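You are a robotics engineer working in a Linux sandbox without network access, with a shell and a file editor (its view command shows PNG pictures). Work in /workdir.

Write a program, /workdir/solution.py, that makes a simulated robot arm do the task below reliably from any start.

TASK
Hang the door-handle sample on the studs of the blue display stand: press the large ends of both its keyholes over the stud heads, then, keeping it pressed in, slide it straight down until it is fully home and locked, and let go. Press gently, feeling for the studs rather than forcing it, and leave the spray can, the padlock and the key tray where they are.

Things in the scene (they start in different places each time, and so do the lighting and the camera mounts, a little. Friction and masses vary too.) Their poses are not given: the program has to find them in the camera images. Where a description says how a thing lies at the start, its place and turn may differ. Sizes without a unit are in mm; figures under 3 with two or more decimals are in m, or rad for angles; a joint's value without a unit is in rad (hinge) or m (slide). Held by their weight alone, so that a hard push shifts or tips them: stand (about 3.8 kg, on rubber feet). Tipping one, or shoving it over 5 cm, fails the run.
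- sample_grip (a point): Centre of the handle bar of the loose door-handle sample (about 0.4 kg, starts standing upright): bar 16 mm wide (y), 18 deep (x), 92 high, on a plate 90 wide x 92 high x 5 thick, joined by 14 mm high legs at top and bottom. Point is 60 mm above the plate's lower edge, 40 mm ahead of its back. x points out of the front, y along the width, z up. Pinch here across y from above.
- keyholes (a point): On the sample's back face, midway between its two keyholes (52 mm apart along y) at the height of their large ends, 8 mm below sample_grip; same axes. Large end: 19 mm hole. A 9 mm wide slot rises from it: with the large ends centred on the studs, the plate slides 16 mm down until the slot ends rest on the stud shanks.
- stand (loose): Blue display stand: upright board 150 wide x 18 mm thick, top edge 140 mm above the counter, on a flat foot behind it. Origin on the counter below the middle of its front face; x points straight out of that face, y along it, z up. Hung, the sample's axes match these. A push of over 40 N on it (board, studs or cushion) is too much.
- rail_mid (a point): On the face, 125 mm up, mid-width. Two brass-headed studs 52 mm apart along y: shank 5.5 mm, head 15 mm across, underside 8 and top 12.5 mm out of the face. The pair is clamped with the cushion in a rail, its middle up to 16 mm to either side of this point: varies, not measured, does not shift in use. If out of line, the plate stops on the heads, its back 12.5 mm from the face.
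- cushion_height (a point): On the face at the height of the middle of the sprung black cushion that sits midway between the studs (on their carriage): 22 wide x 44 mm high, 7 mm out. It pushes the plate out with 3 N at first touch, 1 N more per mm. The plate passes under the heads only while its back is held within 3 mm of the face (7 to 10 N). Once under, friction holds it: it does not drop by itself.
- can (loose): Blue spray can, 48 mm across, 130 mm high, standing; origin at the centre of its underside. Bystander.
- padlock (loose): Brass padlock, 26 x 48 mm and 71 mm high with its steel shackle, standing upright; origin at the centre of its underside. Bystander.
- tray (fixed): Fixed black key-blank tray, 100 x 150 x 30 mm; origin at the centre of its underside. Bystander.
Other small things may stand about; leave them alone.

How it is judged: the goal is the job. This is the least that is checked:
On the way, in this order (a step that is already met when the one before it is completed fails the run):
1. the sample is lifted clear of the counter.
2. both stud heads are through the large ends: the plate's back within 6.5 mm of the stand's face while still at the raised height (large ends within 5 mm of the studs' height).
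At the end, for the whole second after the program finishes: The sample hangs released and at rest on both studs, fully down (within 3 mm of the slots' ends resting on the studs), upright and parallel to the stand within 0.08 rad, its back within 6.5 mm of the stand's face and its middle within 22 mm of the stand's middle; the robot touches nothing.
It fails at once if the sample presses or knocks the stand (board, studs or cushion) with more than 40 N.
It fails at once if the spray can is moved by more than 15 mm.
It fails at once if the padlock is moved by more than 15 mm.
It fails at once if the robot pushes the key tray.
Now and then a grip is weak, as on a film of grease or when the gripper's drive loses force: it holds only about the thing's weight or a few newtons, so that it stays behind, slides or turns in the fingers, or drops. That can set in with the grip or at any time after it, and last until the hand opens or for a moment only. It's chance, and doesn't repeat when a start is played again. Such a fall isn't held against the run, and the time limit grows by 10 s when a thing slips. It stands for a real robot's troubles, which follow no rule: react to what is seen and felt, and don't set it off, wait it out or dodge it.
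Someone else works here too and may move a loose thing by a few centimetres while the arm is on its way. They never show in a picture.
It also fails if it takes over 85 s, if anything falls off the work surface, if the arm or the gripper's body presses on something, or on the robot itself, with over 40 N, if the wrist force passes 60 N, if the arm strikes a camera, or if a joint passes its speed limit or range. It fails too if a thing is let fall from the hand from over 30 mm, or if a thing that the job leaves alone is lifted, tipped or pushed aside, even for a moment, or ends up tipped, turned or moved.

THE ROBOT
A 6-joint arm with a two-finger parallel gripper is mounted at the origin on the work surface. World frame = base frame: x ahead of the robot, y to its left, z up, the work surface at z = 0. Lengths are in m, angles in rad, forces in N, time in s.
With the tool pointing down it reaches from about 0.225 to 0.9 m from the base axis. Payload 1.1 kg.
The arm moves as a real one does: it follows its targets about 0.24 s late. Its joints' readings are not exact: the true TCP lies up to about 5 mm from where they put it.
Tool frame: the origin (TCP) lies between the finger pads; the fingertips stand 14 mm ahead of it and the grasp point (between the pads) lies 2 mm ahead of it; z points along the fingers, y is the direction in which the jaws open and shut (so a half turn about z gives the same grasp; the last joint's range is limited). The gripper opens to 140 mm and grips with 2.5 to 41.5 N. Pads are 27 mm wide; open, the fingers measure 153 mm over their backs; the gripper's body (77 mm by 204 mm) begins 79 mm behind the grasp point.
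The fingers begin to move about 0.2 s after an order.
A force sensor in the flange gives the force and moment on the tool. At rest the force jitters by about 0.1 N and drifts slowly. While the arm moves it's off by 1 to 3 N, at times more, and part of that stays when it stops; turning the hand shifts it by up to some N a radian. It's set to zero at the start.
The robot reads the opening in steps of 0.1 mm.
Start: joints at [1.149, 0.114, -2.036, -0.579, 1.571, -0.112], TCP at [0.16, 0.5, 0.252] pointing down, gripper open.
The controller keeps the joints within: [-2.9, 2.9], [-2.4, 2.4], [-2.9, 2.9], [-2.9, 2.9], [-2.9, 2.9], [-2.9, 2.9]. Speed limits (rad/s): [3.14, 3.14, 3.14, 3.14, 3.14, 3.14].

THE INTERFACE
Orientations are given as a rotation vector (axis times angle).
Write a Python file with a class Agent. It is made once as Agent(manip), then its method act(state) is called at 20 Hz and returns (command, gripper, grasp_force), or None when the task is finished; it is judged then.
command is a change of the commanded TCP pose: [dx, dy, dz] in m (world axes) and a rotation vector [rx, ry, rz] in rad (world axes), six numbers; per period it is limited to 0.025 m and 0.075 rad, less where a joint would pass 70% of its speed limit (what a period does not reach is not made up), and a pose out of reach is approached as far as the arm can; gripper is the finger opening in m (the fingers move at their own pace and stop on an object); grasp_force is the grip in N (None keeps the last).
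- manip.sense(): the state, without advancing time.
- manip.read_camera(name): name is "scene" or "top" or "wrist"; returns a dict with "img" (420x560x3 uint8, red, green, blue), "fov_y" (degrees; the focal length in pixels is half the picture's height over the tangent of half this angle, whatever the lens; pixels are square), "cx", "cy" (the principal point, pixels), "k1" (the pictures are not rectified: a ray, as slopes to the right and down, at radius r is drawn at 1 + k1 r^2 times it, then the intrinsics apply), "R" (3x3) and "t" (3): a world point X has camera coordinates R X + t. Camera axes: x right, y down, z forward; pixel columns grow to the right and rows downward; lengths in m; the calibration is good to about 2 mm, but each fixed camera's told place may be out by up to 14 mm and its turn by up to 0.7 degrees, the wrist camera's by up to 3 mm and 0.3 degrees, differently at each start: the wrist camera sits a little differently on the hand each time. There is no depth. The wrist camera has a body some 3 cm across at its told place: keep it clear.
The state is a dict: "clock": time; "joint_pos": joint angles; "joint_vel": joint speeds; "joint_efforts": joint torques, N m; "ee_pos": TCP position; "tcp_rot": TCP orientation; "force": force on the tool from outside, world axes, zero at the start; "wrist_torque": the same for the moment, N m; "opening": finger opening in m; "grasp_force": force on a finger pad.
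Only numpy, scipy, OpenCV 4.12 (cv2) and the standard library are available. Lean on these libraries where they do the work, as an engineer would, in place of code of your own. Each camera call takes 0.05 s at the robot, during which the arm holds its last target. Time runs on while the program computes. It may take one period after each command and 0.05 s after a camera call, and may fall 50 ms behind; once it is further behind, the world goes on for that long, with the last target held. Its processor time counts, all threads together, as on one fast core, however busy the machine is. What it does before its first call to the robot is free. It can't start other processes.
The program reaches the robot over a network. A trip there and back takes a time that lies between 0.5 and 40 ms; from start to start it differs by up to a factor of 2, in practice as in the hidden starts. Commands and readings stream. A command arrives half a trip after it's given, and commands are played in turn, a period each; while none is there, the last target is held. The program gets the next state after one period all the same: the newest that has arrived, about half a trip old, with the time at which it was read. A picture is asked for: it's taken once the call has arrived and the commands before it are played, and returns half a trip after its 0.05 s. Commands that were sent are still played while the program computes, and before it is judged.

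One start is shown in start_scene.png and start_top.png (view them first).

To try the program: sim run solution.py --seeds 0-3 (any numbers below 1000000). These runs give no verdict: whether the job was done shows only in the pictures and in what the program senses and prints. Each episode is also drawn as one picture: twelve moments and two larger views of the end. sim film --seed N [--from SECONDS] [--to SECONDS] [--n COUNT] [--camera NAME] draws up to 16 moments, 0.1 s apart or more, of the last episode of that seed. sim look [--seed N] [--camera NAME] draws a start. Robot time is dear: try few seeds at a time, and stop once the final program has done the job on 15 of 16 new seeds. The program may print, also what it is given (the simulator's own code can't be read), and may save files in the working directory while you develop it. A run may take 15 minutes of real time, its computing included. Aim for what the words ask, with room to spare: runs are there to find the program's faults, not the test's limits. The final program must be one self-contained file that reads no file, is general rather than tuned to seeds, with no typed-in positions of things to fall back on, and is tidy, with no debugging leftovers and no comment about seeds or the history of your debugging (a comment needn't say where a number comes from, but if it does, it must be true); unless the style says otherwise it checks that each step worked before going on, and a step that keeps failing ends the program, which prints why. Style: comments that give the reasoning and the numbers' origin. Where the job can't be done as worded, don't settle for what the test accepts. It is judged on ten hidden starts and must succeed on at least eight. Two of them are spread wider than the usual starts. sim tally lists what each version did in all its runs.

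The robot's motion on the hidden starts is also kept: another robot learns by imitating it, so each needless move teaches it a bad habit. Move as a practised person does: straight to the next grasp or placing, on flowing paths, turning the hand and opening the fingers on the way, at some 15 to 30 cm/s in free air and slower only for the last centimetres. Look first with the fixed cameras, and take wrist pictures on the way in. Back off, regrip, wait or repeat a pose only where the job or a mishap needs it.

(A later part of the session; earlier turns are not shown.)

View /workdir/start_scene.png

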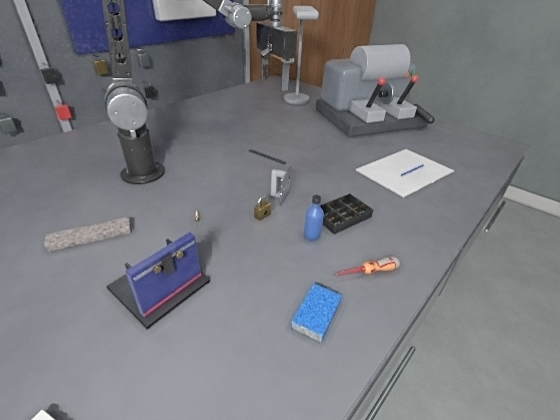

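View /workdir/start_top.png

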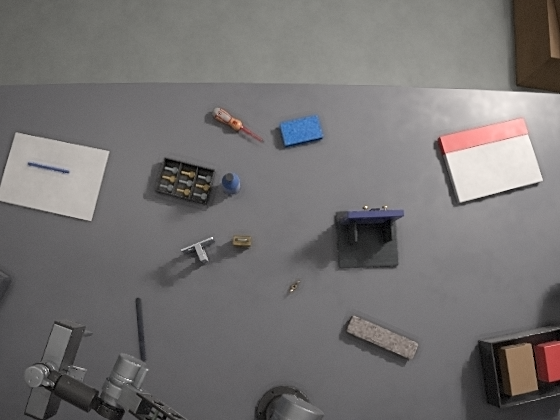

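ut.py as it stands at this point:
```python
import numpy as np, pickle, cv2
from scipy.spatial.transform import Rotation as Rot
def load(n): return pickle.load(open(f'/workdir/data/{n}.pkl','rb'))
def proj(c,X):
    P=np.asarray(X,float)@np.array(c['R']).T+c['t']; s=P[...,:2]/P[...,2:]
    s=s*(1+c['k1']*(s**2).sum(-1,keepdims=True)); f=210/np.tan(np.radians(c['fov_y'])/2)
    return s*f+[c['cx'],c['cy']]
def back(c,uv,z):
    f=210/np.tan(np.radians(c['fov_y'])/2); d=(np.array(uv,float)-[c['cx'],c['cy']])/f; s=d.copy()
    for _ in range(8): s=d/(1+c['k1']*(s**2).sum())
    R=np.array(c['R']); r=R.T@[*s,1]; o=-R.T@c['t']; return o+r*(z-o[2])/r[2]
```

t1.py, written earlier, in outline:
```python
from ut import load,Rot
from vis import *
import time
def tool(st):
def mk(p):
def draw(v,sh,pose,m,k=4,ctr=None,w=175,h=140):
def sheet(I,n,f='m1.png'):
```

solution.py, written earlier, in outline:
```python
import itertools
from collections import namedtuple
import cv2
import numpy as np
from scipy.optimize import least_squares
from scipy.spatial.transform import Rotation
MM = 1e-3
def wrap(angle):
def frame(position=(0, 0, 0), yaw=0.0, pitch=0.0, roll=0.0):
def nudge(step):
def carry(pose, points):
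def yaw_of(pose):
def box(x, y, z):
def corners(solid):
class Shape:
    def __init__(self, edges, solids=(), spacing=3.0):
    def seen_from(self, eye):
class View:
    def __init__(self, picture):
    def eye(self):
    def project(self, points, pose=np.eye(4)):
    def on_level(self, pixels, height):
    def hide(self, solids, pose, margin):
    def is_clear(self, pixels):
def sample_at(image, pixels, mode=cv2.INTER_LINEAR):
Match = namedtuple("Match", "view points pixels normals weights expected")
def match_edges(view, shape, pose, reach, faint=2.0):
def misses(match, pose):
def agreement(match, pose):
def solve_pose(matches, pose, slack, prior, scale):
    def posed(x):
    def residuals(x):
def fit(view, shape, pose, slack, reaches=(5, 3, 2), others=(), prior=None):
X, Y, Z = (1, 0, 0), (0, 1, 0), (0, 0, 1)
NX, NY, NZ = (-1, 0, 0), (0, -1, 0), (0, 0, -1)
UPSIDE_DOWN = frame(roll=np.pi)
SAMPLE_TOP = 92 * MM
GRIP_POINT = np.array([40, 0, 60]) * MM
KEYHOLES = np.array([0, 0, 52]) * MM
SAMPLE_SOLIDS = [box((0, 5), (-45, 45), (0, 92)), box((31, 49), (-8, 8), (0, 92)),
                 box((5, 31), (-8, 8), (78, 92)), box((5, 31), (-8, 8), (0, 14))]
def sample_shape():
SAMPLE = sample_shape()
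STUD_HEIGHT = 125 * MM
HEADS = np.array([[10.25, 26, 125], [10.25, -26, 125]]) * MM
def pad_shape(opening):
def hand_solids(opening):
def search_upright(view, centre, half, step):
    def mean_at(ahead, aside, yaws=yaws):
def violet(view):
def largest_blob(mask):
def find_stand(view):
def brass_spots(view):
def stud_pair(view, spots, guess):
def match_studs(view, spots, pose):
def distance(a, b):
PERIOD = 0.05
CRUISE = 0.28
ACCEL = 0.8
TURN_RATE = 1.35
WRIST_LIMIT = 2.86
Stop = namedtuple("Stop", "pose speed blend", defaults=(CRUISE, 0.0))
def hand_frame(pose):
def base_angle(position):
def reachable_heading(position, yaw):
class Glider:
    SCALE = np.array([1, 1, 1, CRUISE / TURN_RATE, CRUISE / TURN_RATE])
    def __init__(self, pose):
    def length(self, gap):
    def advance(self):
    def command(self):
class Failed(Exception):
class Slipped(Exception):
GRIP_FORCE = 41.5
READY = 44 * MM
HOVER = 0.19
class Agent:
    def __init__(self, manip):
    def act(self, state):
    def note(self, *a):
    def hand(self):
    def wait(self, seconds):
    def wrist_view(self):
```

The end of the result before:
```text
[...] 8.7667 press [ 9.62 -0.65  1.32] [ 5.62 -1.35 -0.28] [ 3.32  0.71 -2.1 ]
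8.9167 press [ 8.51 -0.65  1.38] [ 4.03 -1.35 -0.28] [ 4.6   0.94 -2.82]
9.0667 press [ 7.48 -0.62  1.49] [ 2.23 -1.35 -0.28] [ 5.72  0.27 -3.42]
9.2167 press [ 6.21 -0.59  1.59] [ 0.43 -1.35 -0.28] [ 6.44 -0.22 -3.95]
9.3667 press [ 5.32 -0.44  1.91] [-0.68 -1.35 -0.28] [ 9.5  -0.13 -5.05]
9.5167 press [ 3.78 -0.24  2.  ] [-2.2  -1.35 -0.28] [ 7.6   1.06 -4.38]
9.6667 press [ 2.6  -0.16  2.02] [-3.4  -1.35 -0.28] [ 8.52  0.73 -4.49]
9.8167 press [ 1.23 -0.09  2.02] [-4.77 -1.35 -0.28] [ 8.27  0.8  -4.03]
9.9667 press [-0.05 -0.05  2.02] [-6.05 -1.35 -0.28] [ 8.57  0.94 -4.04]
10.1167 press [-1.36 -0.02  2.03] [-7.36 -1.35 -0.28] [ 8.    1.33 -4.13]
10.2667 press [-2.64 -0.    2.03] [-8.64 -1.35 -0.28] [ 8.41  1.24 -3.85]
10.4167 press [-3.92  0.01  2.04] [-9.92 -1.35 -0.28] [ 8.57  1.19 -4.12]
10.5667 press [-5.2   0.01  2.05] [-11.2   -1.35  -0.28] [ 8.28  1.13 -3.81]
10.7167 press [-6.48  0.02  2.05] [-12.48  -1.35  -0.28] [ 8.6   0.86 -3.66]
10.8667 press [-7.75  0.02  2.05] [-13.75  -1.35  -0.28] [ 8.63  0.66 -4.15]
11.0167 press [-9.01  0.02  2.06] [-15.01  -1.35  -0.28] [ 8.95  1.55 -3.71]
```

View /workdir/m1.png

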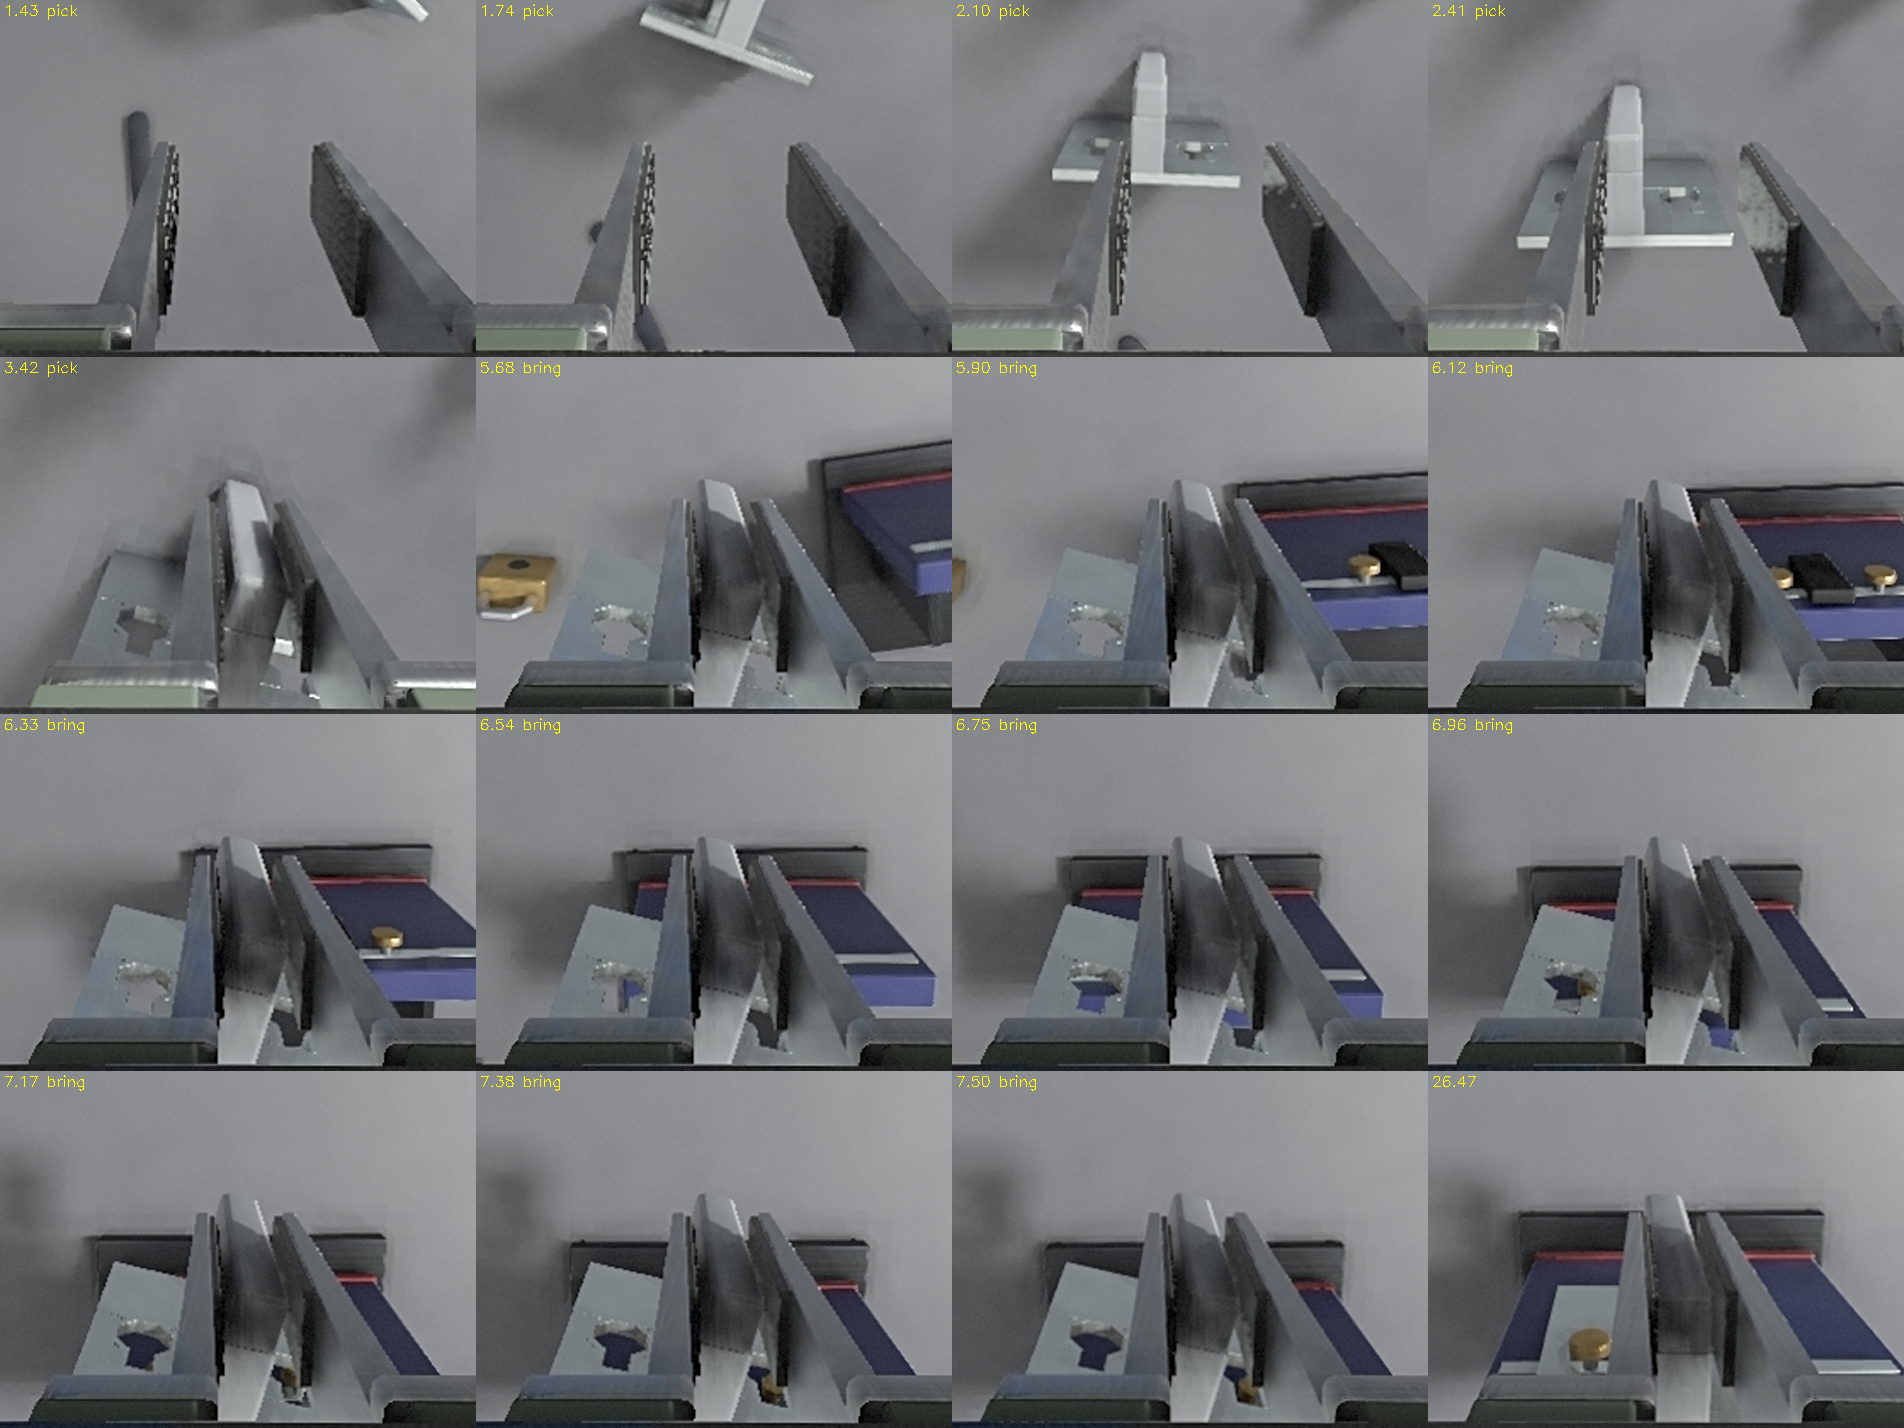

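```bash
cd /workdir; cat > b1.py <<'E'
from ut import load
from t1 import draw,sheet,pp
from solution import *
import sys
def views(run,pred):
    d=load(run); P=d['pics']; w=P[1]; hand0=nudge(np.r_[w['st']['ee_pos'],w['st']['tcp_rot']]); told=View(w).to_camera@hand0
    out=[]
    for p in P[2:]:
        if p['name']=='wrist' and pred(p):
            v=View(p); v.hand=np.linalg.inv(v.to_camera)@told; v.to_camera=p['mount']@np.linalg.inv(v.hand)
            v.hide(hand_solids(p['st']['opening']),v.hand,2); v.p=p
            if p['held'] is not None and p['st']['opening']<.02: v.hide(SAMPLE_SOLIDS,v.hand@p['held'],3)
            L=d['log']; i=np.argmin([abs(l['clock']-p['st']['clock']) for l in L]); v.vel=(L[i]['ee_pos']-L[i-1]['ee_pos'])/(L[i]['clock']-L[i-1]['clock'])
            out.append(v)
    return out,P[-1]['stand'],d
if __name__=='__main__':
  I=[]
  for r in ['run0_0','run1_0','run3_0','run6_0']:
    V,S,d=views(r,lambda p:p['phase']=='bring')
    for v in (V[-9],V[-5],V[-1]):
        im=v.image[...,::-1].copy(); im[v.clear==0,2]//=2
        I.append(cv2.resize(im[170:350,200:560],None,fx=1.9,fy=1.9,interpolation=cv2.INTER_CUBIC))
  sheet(I,3)
E
python3 b1.py
```

View /workdir/m1.png

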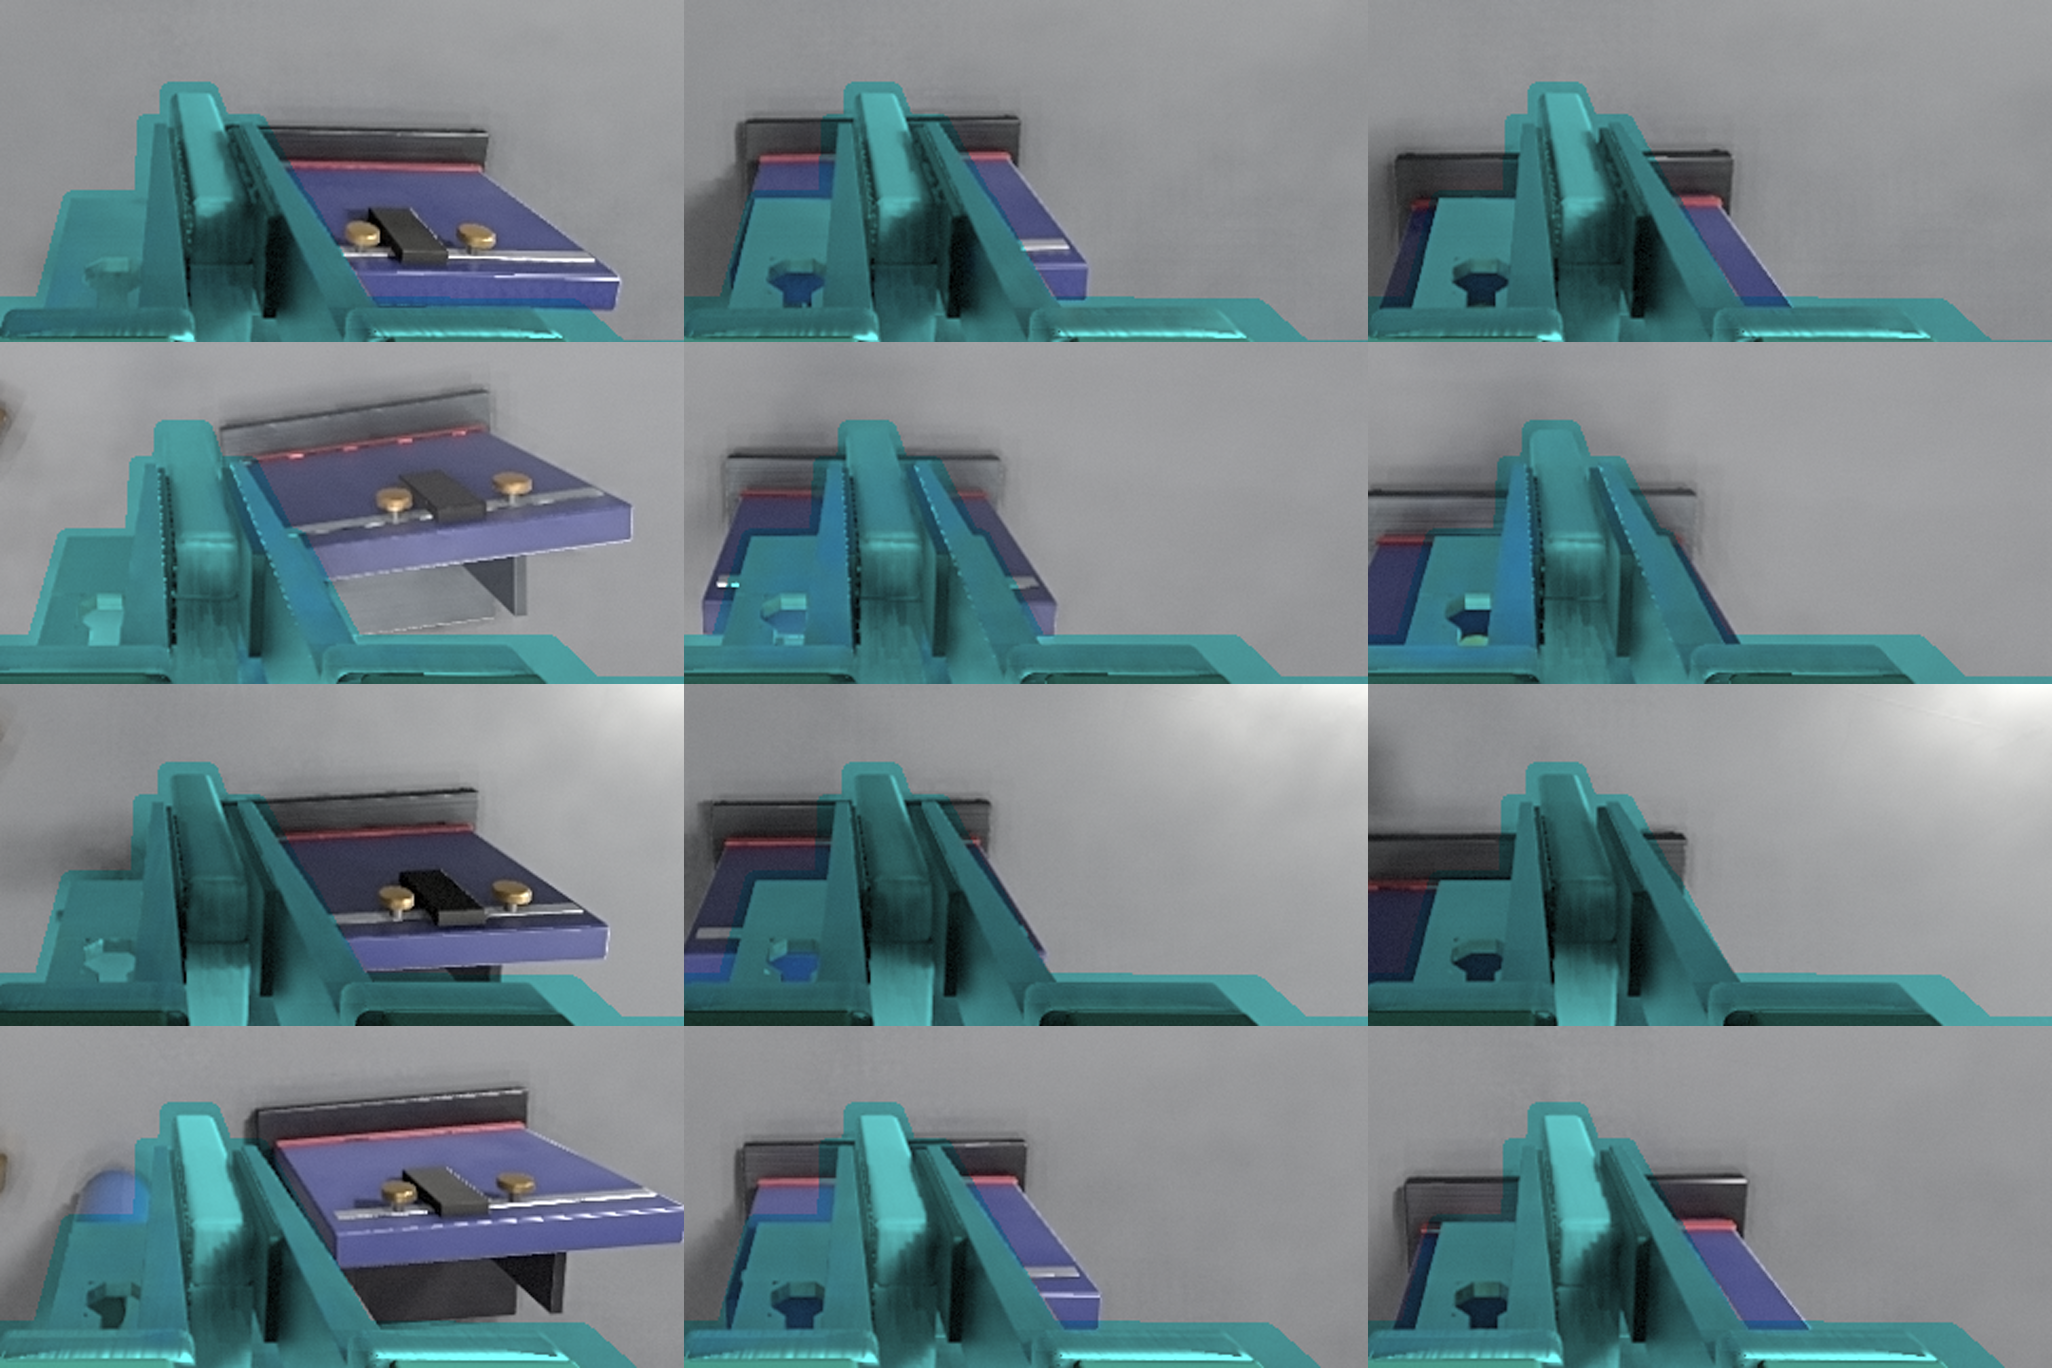

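```bash
cd /workdir; cat > b2.py <<'E'
from b1 import *
from scipy.sparse import lil_matrix
import copy
np.set_printoptions(precision=2,suppress=True,linewidth=200)
names='hw top xf xb redx redz footx footw sp lag'.split()
D0=np.array([73,139,0,-16,2,20,26,75,52,0.])
def shape(D):
    hw,top,xf,xb,rx,rz,fx,fw,sp,lag=D; E=[];n=[]
    E.append(((xb,-66,top),(xb,66,top),X,22))
    for s in (1,-1):
        E+=[((xf,s*hw,40),(xf,s*hw,top-4),(0,-s,0),16),((xf,s*hw,top),(xb,s*hw,top),(0,-s,0),4)]
    E.append(((rx,-66,rz),(rx,66,rz),None,22))
    P=np.vstack([np.array(a)+np.linspace(.1,.9,k)[:,None]*(np.array(b)-a) for a,b,_,k in E])*MM
    S=Shape([((0,0,0),(9,0,0),None)],[box((xb,xf),(-hw,hw),(0,top))]); S.points=P
    S.tangents=np.vstack([np.tile((np.array(b)-a)/np.linalg.norm(np.array(b)-a),(k,1)) for a,b,_,k in E]); S.bright=np.vstack([np.tile(c or (0,0,0),(k,1)) for a,b,c,k in E]).astype(float)
    S.group=np.concatenate([[i]*e[3] for i,e in enumerate(E)])
    return S
def chroma(v):
    s=cv2.GaussianBlur(v.image.astype(np.float32),(0,0),.8); a=s[...,2]-s[...,1]; b=s[...,0]-s[...,1]
    v.blue=np.dstack([a]*3); v.red=np.dstack([b]*3); v.rgb=s
R=[]
for r in ['run0_0','run1_0','run2_0','run3_0','run4_0','run5_0','run6_0','run7_0','run8_0']:
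    V,S,d=views(r,lambda p:p['phase']=='bring'); V=[v for v in V if abs(wrap(yaw_of(v.hand)+np.pi-yaw_of(S)))<.6 and distance(v.hand,S)<.33]
    for v in V: chroma(v); v.spots=brass_spots(v)
    # rail offset by blue scan
    sc=[]
    for o in np.arange(-20,20,1.):
        g=np.array([(0,s*(73+e),z) for e in(-2,2) for s in(1,-1) for z in range(40,135,8)])*MM+[0,o*MM,0]; t=0
        for v in V:
            px=v.project(g,S); b=sample_at(v.blue,px[None])[0,:,0].reshape(2,-1); ok=v.is_clear(px).reshape(2,-1).all(0); t+=((b[0]-b[1])*ok).sum()
        sc.append(t)
    R.append(dict(name=r,V=V,S=S,o=(np.argmax(sc)-20.),d=d))
def unpack(x):
    return x[:10],x[10:].reshape(-1,7)
def poses(r,q): 
    T=r['S']@nudge(np.r_[q[:3]*MM,q[3:6]*MM]); return T,T@frame((0,q[6]*MM,0))
def lagged(v,T,lag): T=T.copy(); T[:3,3]+=v.vel*lag*1e-3; return T
x=np.r_[D0,np.concatenate([[0,0,0,0,0,0,r['o']] for r in R])]
for reach in (5,3,2,2):
    D,Q=unpack(x); S=shape(D); obs=[]
    for k,(r,q) in enumerate(zip(R,Q)):
        T,B=poses(r,q)
        for v in r['V']:
            for img,sel in ((v.blue,S.group<5),(v.red,S.group==5)):
                v.smooth=img; s=copy.copy(S); s.points,s.tangents,s.bright=S.points[sel],S.tangents[sel],S.bright[sel]
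                if img is v.red: s.bright=s.bright+[0,0,1]
                m=match_edges(v,s,lagged(v,B,D[9]),reach)
                if len(m.points): obs.append((k,v,np.array([np.argmin(abs(S.points-p).sum(1)) for p in m.points]),m))
            m=match_studs(v,v.spots,T)
            if m: obs.append((k,v,None,m))
    def res(x,split=False):
        D,Q=unpack(x); P=shape(D).points; out=[]; TB=[poses(r,q) for r,q in zip(R,Q)]
        for k,v,i,m in obs:
            if i is None: out.append(misses(m._replace(points=m.points*[1,D[8]/52,1]),lagged(v,TB[k][0],D[9]))*3)
            else: out.append(misses(m._replace(points=P[i]),lagged(v,TB[k][1],D[9]))*m.weights)
        if split: return out
        return np.r_[np.concatenate(out),(D-D0)/5,Q[:,3:5].ravel()/5]
    x=least_squares(res,x,loss='soft_l1',f_scale=.3,max_nfev=8,diff_step=None).x
    print(dict(zip(names,x[:10].round(2))))
print(unpack(x)[1])
out=res(x,True)
for k,r in enumerate(R):
    print(r['name'])
    for v in r['V']:
        t=''
        for (kk,vv,i,m),e in zip(obs,out):
            if vv is v:
                if i is None: t+=f' studs {e/3}'
                else: t+=' '+' '.join(f'g{g}:{np.median((e/m.weights)[S.group[i]==g]):.2f}' for g in np.unique(S.group[i]))
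        print('  ',round(v.p['st']['clock'],2),t)
import pickle; pickle.dump({r['name']:poses(r,q) for r,q in zip(R,unpack(x)[1])},open('data/bundle.pkl','wb'))
E
time python3 b2.py; python3 - <<'E'
from ut import *
import re
for s in (0,1,3,4,5,7,8):
    N=[[float(x) for x in re.findall(r'-?\d+\.\d*',l)] for l in load(f'run{s}_0')['notes'] if ' slide [' in l]
    print(s,[(n[3],round(n[9])) for n in N if n[3]<-11.5][:22])
    N=[[float(x) for x in re.findall(r'-?\d+\.\d*',l)] for l in load(f'run{s}_0')['notes'] if ' press [' in l]
    print('   ',[(round(n[1],1),*np.round(n[7:10]).astype(int).tolist()) for n in N if 5<n[1]<13.5])
E
```

```text
{'hw': np.float64(73.74), 'top': np.float64(138.66), 'xf': np.float64(-0.12), 'xb': np.float64(-16.22), 'redx': np.float64(3.33), 'redz': np.float64(19.84), 'footx': np.float64(26.0), 'footw': np.float64(75.0), 'sp': np.float64(51.56), 'lag': np.float64(0.32)}
{'hw': np.float64(73.87), 'top': np.float64(137.55), 'xf': np.float64(-0.92), 'xb': np.float64(-16.78), 'redx': np.float64(3.79), 'redz': np.float64(20.63), 'footx': np.float64(26.0), 'footw': np.float64(75.0), 'sp': np.float64(51.41), 'lag': np.float64(1.29)}
{'hw': np.float64(73.87), 'top': np.float64(137.56), 'xf': np.float64(-0.85), 'xb': np.float64(-16.8), 'redx': np.float64(3.76), 'redz': np.float64(20.31), 'footx': np.float64(26.0), 'footw': np.float64(75.0), 'sp': np.float64(51.4), 'lag': np.float64(1.51)}
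{'hw': np.float64(73.86), 'top': np.float64(137.57), 'xf': np.float64(-0.84), 'xb': np.float64(-16.79), 'redx': np.float64(3.8), 'redz': np.float64(20.45), 'footx': np.float64(26.0), 'footw': np.float64(75.0), 'sp': np.float64(51.41), 'lag': np.float64(1.44)}
[[  0.41   1.54   1.59   6.7    1.86   9.82  -9.97]
 [ -0.2   -0.55  -0.31  -2.2    1.8    7.45   6.37]
 [  0.83   1.42   2.37   2.3    2.15   9.33  -2.81]
 [  0.39   0.81   1.49  -0.11   3.21   6.66  13.49]
 [ -0.3    0.45   0.96  -0.54   4.06   7.23  -2.88]
 [  0.09   0.24   0.87  -1.78   1.95   4.34  14.24]
 [  0.63   1.66   2.67   2.81   2.08  12.92 -15.66]
 [ -0.33  -0.01   0.9   -2.55   5.22  15.66   6.79]
 [ -1.19  -0.16  -0.61   1.3    5.     8.66 -11.2 ]]
run0_0
   6.12  g1:0.11 g3:-0.49 g5:0.25 studs [-0.1  1.2]
   6.33  g3:-0.10 g4:0.18 g5:0.16 studs [0.15 0.66 0.02 0.13]
   6.53  g3:-0.12 g4:-0.11 g5:0.11 studs [-0.13  0.24 -0.14 -0.16]
   6.75  g3:0.07 g4:0.11 g5:0.13 studs [ 0.1  -0.21]
   6.97  g3:0.23 g4:-0.01 g5:-0.16 studs [ 0.01 -0.38]
   7.17  g0:-0.50 g1:-0.30 g3:0.33 g4:-0.11 g5:-0.27
   7.38  g1:-0.37 g3:0.36 g4:-0.25 g5:-0.39
   7.59  g1:-0.32 g2:0.44 g3:0.08 g4:-0.24 g5:-0.64
   7.81  g1:-0.47 g3:0.13 g5:-0.92
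   8.03  g1:-0.62 g3:0.32
   8.18  g1:-0.55 g3:0.03
run1_0
   7.41  g0:-0.06 g1:1.28 g2:0.88 g3:0.25 g4:1.02 g5:-0.25 studs [ 0.21 -0.27 -0.21 -0.61]
   7.62  g0:0.07 g1:0.60 g2:0.56 g3:0.05 g4:0.15 g5:-0.08 studs [-0.32 -0.03  0.   -0.5 ]
   7.83  g0:0.18 g3:0.03 g4:-0.12 g5:0.17 studs [ 0.04 -0.07 -0.1  -0.26]
   8.04  g0:0.25 g3:-0.13 g4:-0.10 g5:0.42 studs [-0.1  -0.04  0.02 -0.34]
   8.26  g0:0.29 g3:-0.16 g4:-0.21 g5:0.24 studs [ 0.01 -0.47]
   8.47  g0:0.08 g1:0.37 g3:0.08 g4:-0.27 g5:0.03
   8.69  g1:0.10 g2:0.06 g3:-0.02 g4:-0.42 g5:0.29
   8.9  g1:0.14 g2:0.13 g3:0.04 g5:-0.31
   9.11  g1:0.06 g3:-0.62 g5:-0.11
   9.32  g1:-0.10 g3:-0.31 g5:0.21
   9.49  g1:0.10 g3:0.20 g5:0.27
run2_0
   9.18  g0:-0.13 g1:-0.92 g2:-0.09 g3:-0.77 g5:0.12 studs [-0.26  1.06]
   9.4  g0:-0.04 g1:-0.19 g2:0.00 g3:-0.03 g5:0.07 studs [-0.03  0.62  0.    0.08]
   9.61  g0:-0.04 g3:-0.10 g4:-0.01 g5:0.10 studs [ 0.58  0.48  0.27 -0.06]
   9.82  g3:-0.07 g4:-0.12 g5:0.17 studs [ 0.01  0.46 -0.05  0.02]
   10.03  g3:-0.14 g4:0.17 g5:0.01 studs [ 0.02 -0.23]
   10.24  g1:-0.61 g3:-0.32 g4:-0.07 g5:-0.43
   10.46  g1:-0.70 g3:-0.01 g4:-0.01 g5:0.16
   10.68  g1:-0.45 g2:-0.52 g3:0.06 g4:0.22 g5:-0.15
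   10.88  g1:-0.16 g3:0.06 g5:-0.20
   11.09  g1:-0.06 g3:0.54 g5:-0.47
   11.3  g1:-0.28 g3:0.17
   11.42  g1:0.07 g3:0.50
run3_0
   5.49  g0:0.12 g2:-0.06 g3:0.05 g5:0.36 studs [0.46 0.64]
   5.7  g0:0.03 g3:-0.06 g4:0.06 g5:0.21 studs [ 0.01  0.25 -0.   -0.08]
   5.92  g0:-0.04 g3:0.02 g4:0.14 g5:0.10 studs [ 0.09  0.26  0.01 -0.03]
   6.13  g0:-0.09 g3:0.05 g4:0.03 g5:-0.03 studs [ 0.02  0.01 -0.29 -0.24]
   6.35  g0:-0.18 g3:0.07 g4:0.03 g5:-0.15 studs [-0.18 -0.31]
   6.56  g1:0.40 g3:-0.16 g4:-0.21 g5:-0.22
   6.77  g1:0.21 g2:-0.18 g3:-0.36 g4:-1.29 g5:-0.20
   6.97  g1:-0.01 g5:-0.44
   7.19  g1:0.10 g5:-0.66
   7.41  g1:0.18 g5:-0.48
   7.53  g1:0.18 g5:-0.45
run4_0
   5.96  g0:-0.03 g2:0.26 g3:-1.10 g5:-0.15 studs [0.04 0.04]
   6.17  g0:-0.01 g1:-0.34 g2:0.00 g3:-0.28 g5:0.02 studs [-0.27  0.31  0.1   0.07]
   6.38  g0:-0.05 g3:-0.09 g4:0.02 g5:0.12 studs [ 0.09  0.44 -0.14 -0.12]
   6.59  g0:-0.03 g3:-0.05 g4:0.15 g5:0.04 studs [ 0.14  0.1  -0.19 -0.03]
   6.81  g0:-0.14 g3:0.15 g4:0.01 g5:-0.13 studs [ 0.01 -0.01]
   7.03  g1:-0.11 g3:-0.01 g4:-0.20 g5:-0.04
   7.88  g1:-0.64 g3:0.20
run5_0
   6.89  g3:-0.01 g5:0.06 studs [0.33 0.13]
   7.1  g3:-0.08 g4:-0.21 g5:0.13 studs [-0.14  0.23 -0.01 -0.09]
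   7.31  g3:-0.14 g4:-0.41 g5:0.22 studs [0.3  0.19 0.01 0.13]
   7.52  g3:-0.02 g4:-0.16 g5:-0.27 studs [-0.17 -0.09 -0.09 -0.03]
   7.73  g3:0.26 g4:0.02 g5:0.38 studs [ 0.12 -0.03]
   7.95  g1:0.16 g3:0.30 g4:-0.03 g5:-0.17 studs [-0.07 -0.09]
   8.17  g1:-0.01 g2:0.26 g3:0.06 g4:-0.21 g5:0.27
   8.38  g1:-0.11 g2:-0.08 g5:0.13
   8.59  g1:0.00 g5:-0.00
   8.8  g1:-0.06 g5:0.05
   9.01  g1:-0.11 g5:-0.11
   9.12  g1:-0.08 g5:0.00
run6_0
   5.61  g0:-0.08 g1:0.35 g2:1.21 g3:0.05 g5:-0.01 studs [-0.14  0.21  0.77 -0.28]
   5.82  g0:0.05 g1:0.09 g2:0.49 g3:-0.07 g4:-0.36 g5:0.21 studs [-0.63  0.62  0.15 -0.13]
   6.03  g0:0.04 g3:-0.01 g4:0.01 g5:0.21 studs [-0.24 -0.05]
   6.25  g0:-0.04 g3:-0.04 g4:-0.02 g5:0.15 studs [ 0.15 -0.19]
   6.46  g0:-0.05 g1:-0.10 g3:0.18 g4:-0.15 g5:-0.07
   6.67  g1:0.06 g3:0.13 g4:-0.46 g5:-0.10
   6.89  g1:-0.14 g3:0.04 g5:-0.34
   7.11  g1:-0.23 g3:-0.14 g5:-0.39
   7.32  g1:-0.06 g3:0.18 g5:-0.55
   7.43  g1:0.03 g3:0.08 g5:-0.52
run7_0
   5.68  g3:-0.40 g5:0.64
   5.9  g3:-0.28 g4:-0.21 g5:0.29 studs [ 0.04  0.72 -0.11  0.03]
   6.12  g3:-0.07 g4:0.06 g5:0.14 studs [-0.03  0.52 -0.05 -0.03]
   6.33  g3:0.18 g4:0.27 g5:0.04 studs [-0.01  0.26 -0.07 -0.15]
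   6.53  g3:0.33 g4:0.24 g5:-0.25 studs [ 0.11 -0.46]
   6.74  g1:0.28 g3:0.32 g4:0.12 g5:-0.38 studs [ 0.29 -0.58]
   6.96  g1:0.01 g2:0.06 g3:0.18 g4:-0.13 g5:-0.40
   7.17  g1:-0.09 g2:-0.27 g3:-0.72 g5:-0.50
   7.38  g1:-0.08 g5:-0.79
   7.58  g1:-0.18 g5:-0.32
   7.8  g1:-0.24 g3:-0.09 g5:-1.04
run8_0
   5.68  g0:-0.06 g2:-0.24 g3:-0.01 g5:-0.03 studs [-0.32  0.39 -0.39 -0.18]
   5.9  g0:-0.05 g3:-0.01 g4:0.07 g5:-0.07 studs [ 0.25  0.38  0.03 -0.02]
   6.12  g0:-0.02 g3:-0.18 g4:0.16 g5:-0.04 studs [ 0.06 -0.06]
   6.33  g0:0.13 g3:-0.15 g4:-0.01 g5:-0.11 studs [0.03 0.19]
   6.54  g0:0.37 g1:-0.16 g3:-0.43 g4:0.08 g5:0.15
   6.75  g3:-0.45 g4:0.28 g5:0.55
   6.96  g3:-0.17 g5:0.24
   7.17  g3:-0.02
   7.38  g3:0.06
   7.5  g3:0.17
0 [(-12.0, 6), (-12.47, 6), (-12.94, 6), (-13.45, 7), (-13.98, 7), (-14.51, 7), (-15.02, 6), (-15.52, 7), (-16.03, 7), (-16.52, 7), (-17.02, 7), (-17.43, 9), (-17.65, 12), (-17.76, 13), (-17.89, 14), (-18.03, 16), (-18.1, 17), (-18.14, 18), (-18.26, 16), (-18.37, 17), (-18.4, 17)]
    [(13.3, 0, 0, 0), (12.6, 0, 0, 0), (11.9, 0, 0, 0), (11.2, 0, 0, 0), (10.6, 0, 0, 0), (9.9, 1, 0, 0), (9.2, 1, 1, 0), (8.5, 0, 0, 0), (7.8, 0, 0, 0), (7.2, 0, 0, 0), (6.8, 3, 0, -2), (6.6, 4, 0, -2), (6.1, 5, 0, -3), (5.5, 5, 0, -3)]
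1 [(-11.52, 7), (-11.93, 8), (-12.3, 7), (-12.64, 7), (-12.98, 7), (-13.3, 8), (-13.62, 8), (-13.94, 8), (-14.27, 8), (-14.58, 8), (-14.9, 7), (-15.21, 7), (-15.52, 7), (-15.82, 8), (-16.12, 8), (-16.42, 7), (-16.71, 8), (-16.97, 8), (-17.24, 8), (-17.49, 8), (-17.75, 8), (-17.99, 8)]
    [(13.5, 0, 0, 0), (12.9, 1, 0, 0), (12.3, 1, 0, 0), (11.7, 1, 0, 0), (11.1, 1, 0, 0), (10.5, 0, 0, 0), (9.9, 1, 0, 0), (9.3, 0, 0, 0), (8.7, 0, 0, 0), (8.1, 1, 0, 0), (7.5, 1, 0, 0), (7.0, 3, 0, -1), (6.8, 4, -1, -3), (6.4, 4, -1, -2), (5.9, 5, -1, -3), (5.3, 6, -1, -3)]
3 [(-11.93, 7), (-12.71, 6), (-13.62, 7), (-14.58, 6), (-15.51, 6), (-16.22, 13), (-16.6, 17), (-17.04, 19), (-17.48, 21), (-17.97, 23), (-18.34, 24), (-18.65, 25), (-18.94, 29), (-19.15, 31), (-19.32, 33), (-19.45, 34), (-19.55, 36), (-19.63, 37), (-19.7, 38)]
    [(13.1, 0, 0, 0), (12.4, 0, 0, 0), (11.8, 0, 0, -1), (11.2, 0, 0, -1), (10.5, 0, 1, -1), (9.9, 0, 1, 0), (9.3, 0, 1, -1), (8.6, 0, 1, 0), (8.4, 2, 0, -1), (8.2, 3, 0, -2), (7.7, 4, 0, -2), (7.1, 5, 0, -3), (6.6, 5, 1, -3), (6.0, 6, 1, -3), (5.4, 6, 0, -4)]
4 [(-11.71, 8), (-12.16, 8), (-12.61, 8), (-13.04, 8), (-13.47, 8), (-13.89, 9), (-14.18, 12), (-14.37, 14), (-14.54, 14), (-14.91, 14), (-15.32, 13), (-15.68, 14), (-15.98, 13), (-16.26, 14), (-16.56, 14), (-16.86, 13), (-17.17, 14), (-17.45, 15), (-17.7, 15), (-17.9, 16), (-18.04, 17), (-18.15, 18)]
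    [(13.4, 0, 0, -1), (12.7, 0, 0, 0), (12.0, 0, 0, 0), (11.8, 2, 0, 0), (11.6, 3, 0, 0), (11.1, 1, 1, 2), (10.2, 0, 2, 2), (9.3, 1, 2, 3), (8.8, 1, 3, 3), (8.4, 0, 2, 3), (7.9, 1, 3, 3), (7.3, 1, 3, 3), (6.7, 1, 3, 3), (6.5, 4, 3, 1), (6.1, 4, 3, 2), (5.6, 5, 3, 1), (5.1, 5, 3, 1)]
5 [(-11.52, 6), (-11.96, 5), (-12.35, 6), (-12.78, 5), (-13.24, 6), (-13.69, 6), (-14.13, 6), (-14.54, 6), (-14.93, 6), (-15.33, 6), (-15.73, 6), (-16.12, 6), (-16.5, 6), (-16.86, 6), (-17.21, 7), (-17.39, 9), (-17.47, 10), (-17.55, 12), (-17.63, 13)]
    [(12.9, 0, 0, 0), (12.3, 0, 0, 0), (11.6, 1, 0, -1), (11.0, 0, 0, -1), (10.3, 0, 0, -1), (9.6, 0, 0, -1), (9.0, 0, 0, 0), (8.3, 0, 0, 0), (7.7, 0, 1, 0), (7.3, 3, 1, -2), (7.1, 4, 1, -2), (6.6, 4, 0, -3), (6.0, 4, 0, -3), (5.5, 5, 0, -3)]
7 [(-11.57, 6), (-12.23, 6), (-12.87, 6), (-13.49, 6), (-14.11, 7), (-14.65, 10), (-14.9, 13), (-15.04, 15), (-15.19, 17), (-15.49, 16), (-15.92, 16), (-16.27, 15), (-16.54, 16), (-16.76, 16), (-17.0, 16), (-17.25, 16), (-17.45, 17), (-17.59, 18), (-17.7, 19), (-17.78, 20), (-17.87, 20), (-17.92, 20)]
    [(13.4, 1, 0, 0), (12.8, 0, 0, 0), (12.1, 0, 0, 0), (11.4, 0, 1, 0), (10.8, 1, 1, 0), (10.3, 1, 1, 0), (9.7, 1, 1, 1), (9.0, 1, 2, 1), (8.4, 1, 2, 1), (7.8, 0, 2, 1), (7.2, 1, 2, 1), (6.8, 3, 2, -1), (6.6, 4, 1, -2), (6.1, 4, 2, -2), (5.5, 5, 2, -2)]
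8 [(-11.67, 7), (-12.32, 6), (-13.08, 7), (-13.87, 7), (-14.62, 7), (-15.34, 7), (-16.05, 7), (-16.73, 10), (-17.15, 15), (-17.45, 19), (-17.72, 21), (-18.01, 23), (-18.27, 24), (-18.5, 25), (-18.68, 26), (-18.85, 27), (-18.98, 28), (-19.06, 30), (-19.13, 30), (-19.2, 31)]
    [(13.0, -2, 1, -1), (12.4, -2, 1, -1), (11.9, -1, 1, -1), (11.8, 1, 1, -2), (11.5, 1, 1, -2), (11.0, 2, 0, -2), (10.5, 2, 0, -2), (10.0, 3, 0, -2), (9.6, 3, 1, -2), (9.2, 4, 1, -3), (8.9, 4, 1, -3), (8.5, 5, 1, -3), (8.2, 5, 1, -3), (7.8, 5, 0, -3), (7.5, 6, 0, -3), (7.1, 6, 0, -4), (6.6, 6, 0, -4), (6.2, 6, 0, -4), (5.8, 7, 0, -4), (5.4, 8, 0, -5), (5.3, 10, 0, -5)]

real	0m52.389s
user	0m56.418s
sys	0m4.087s
```

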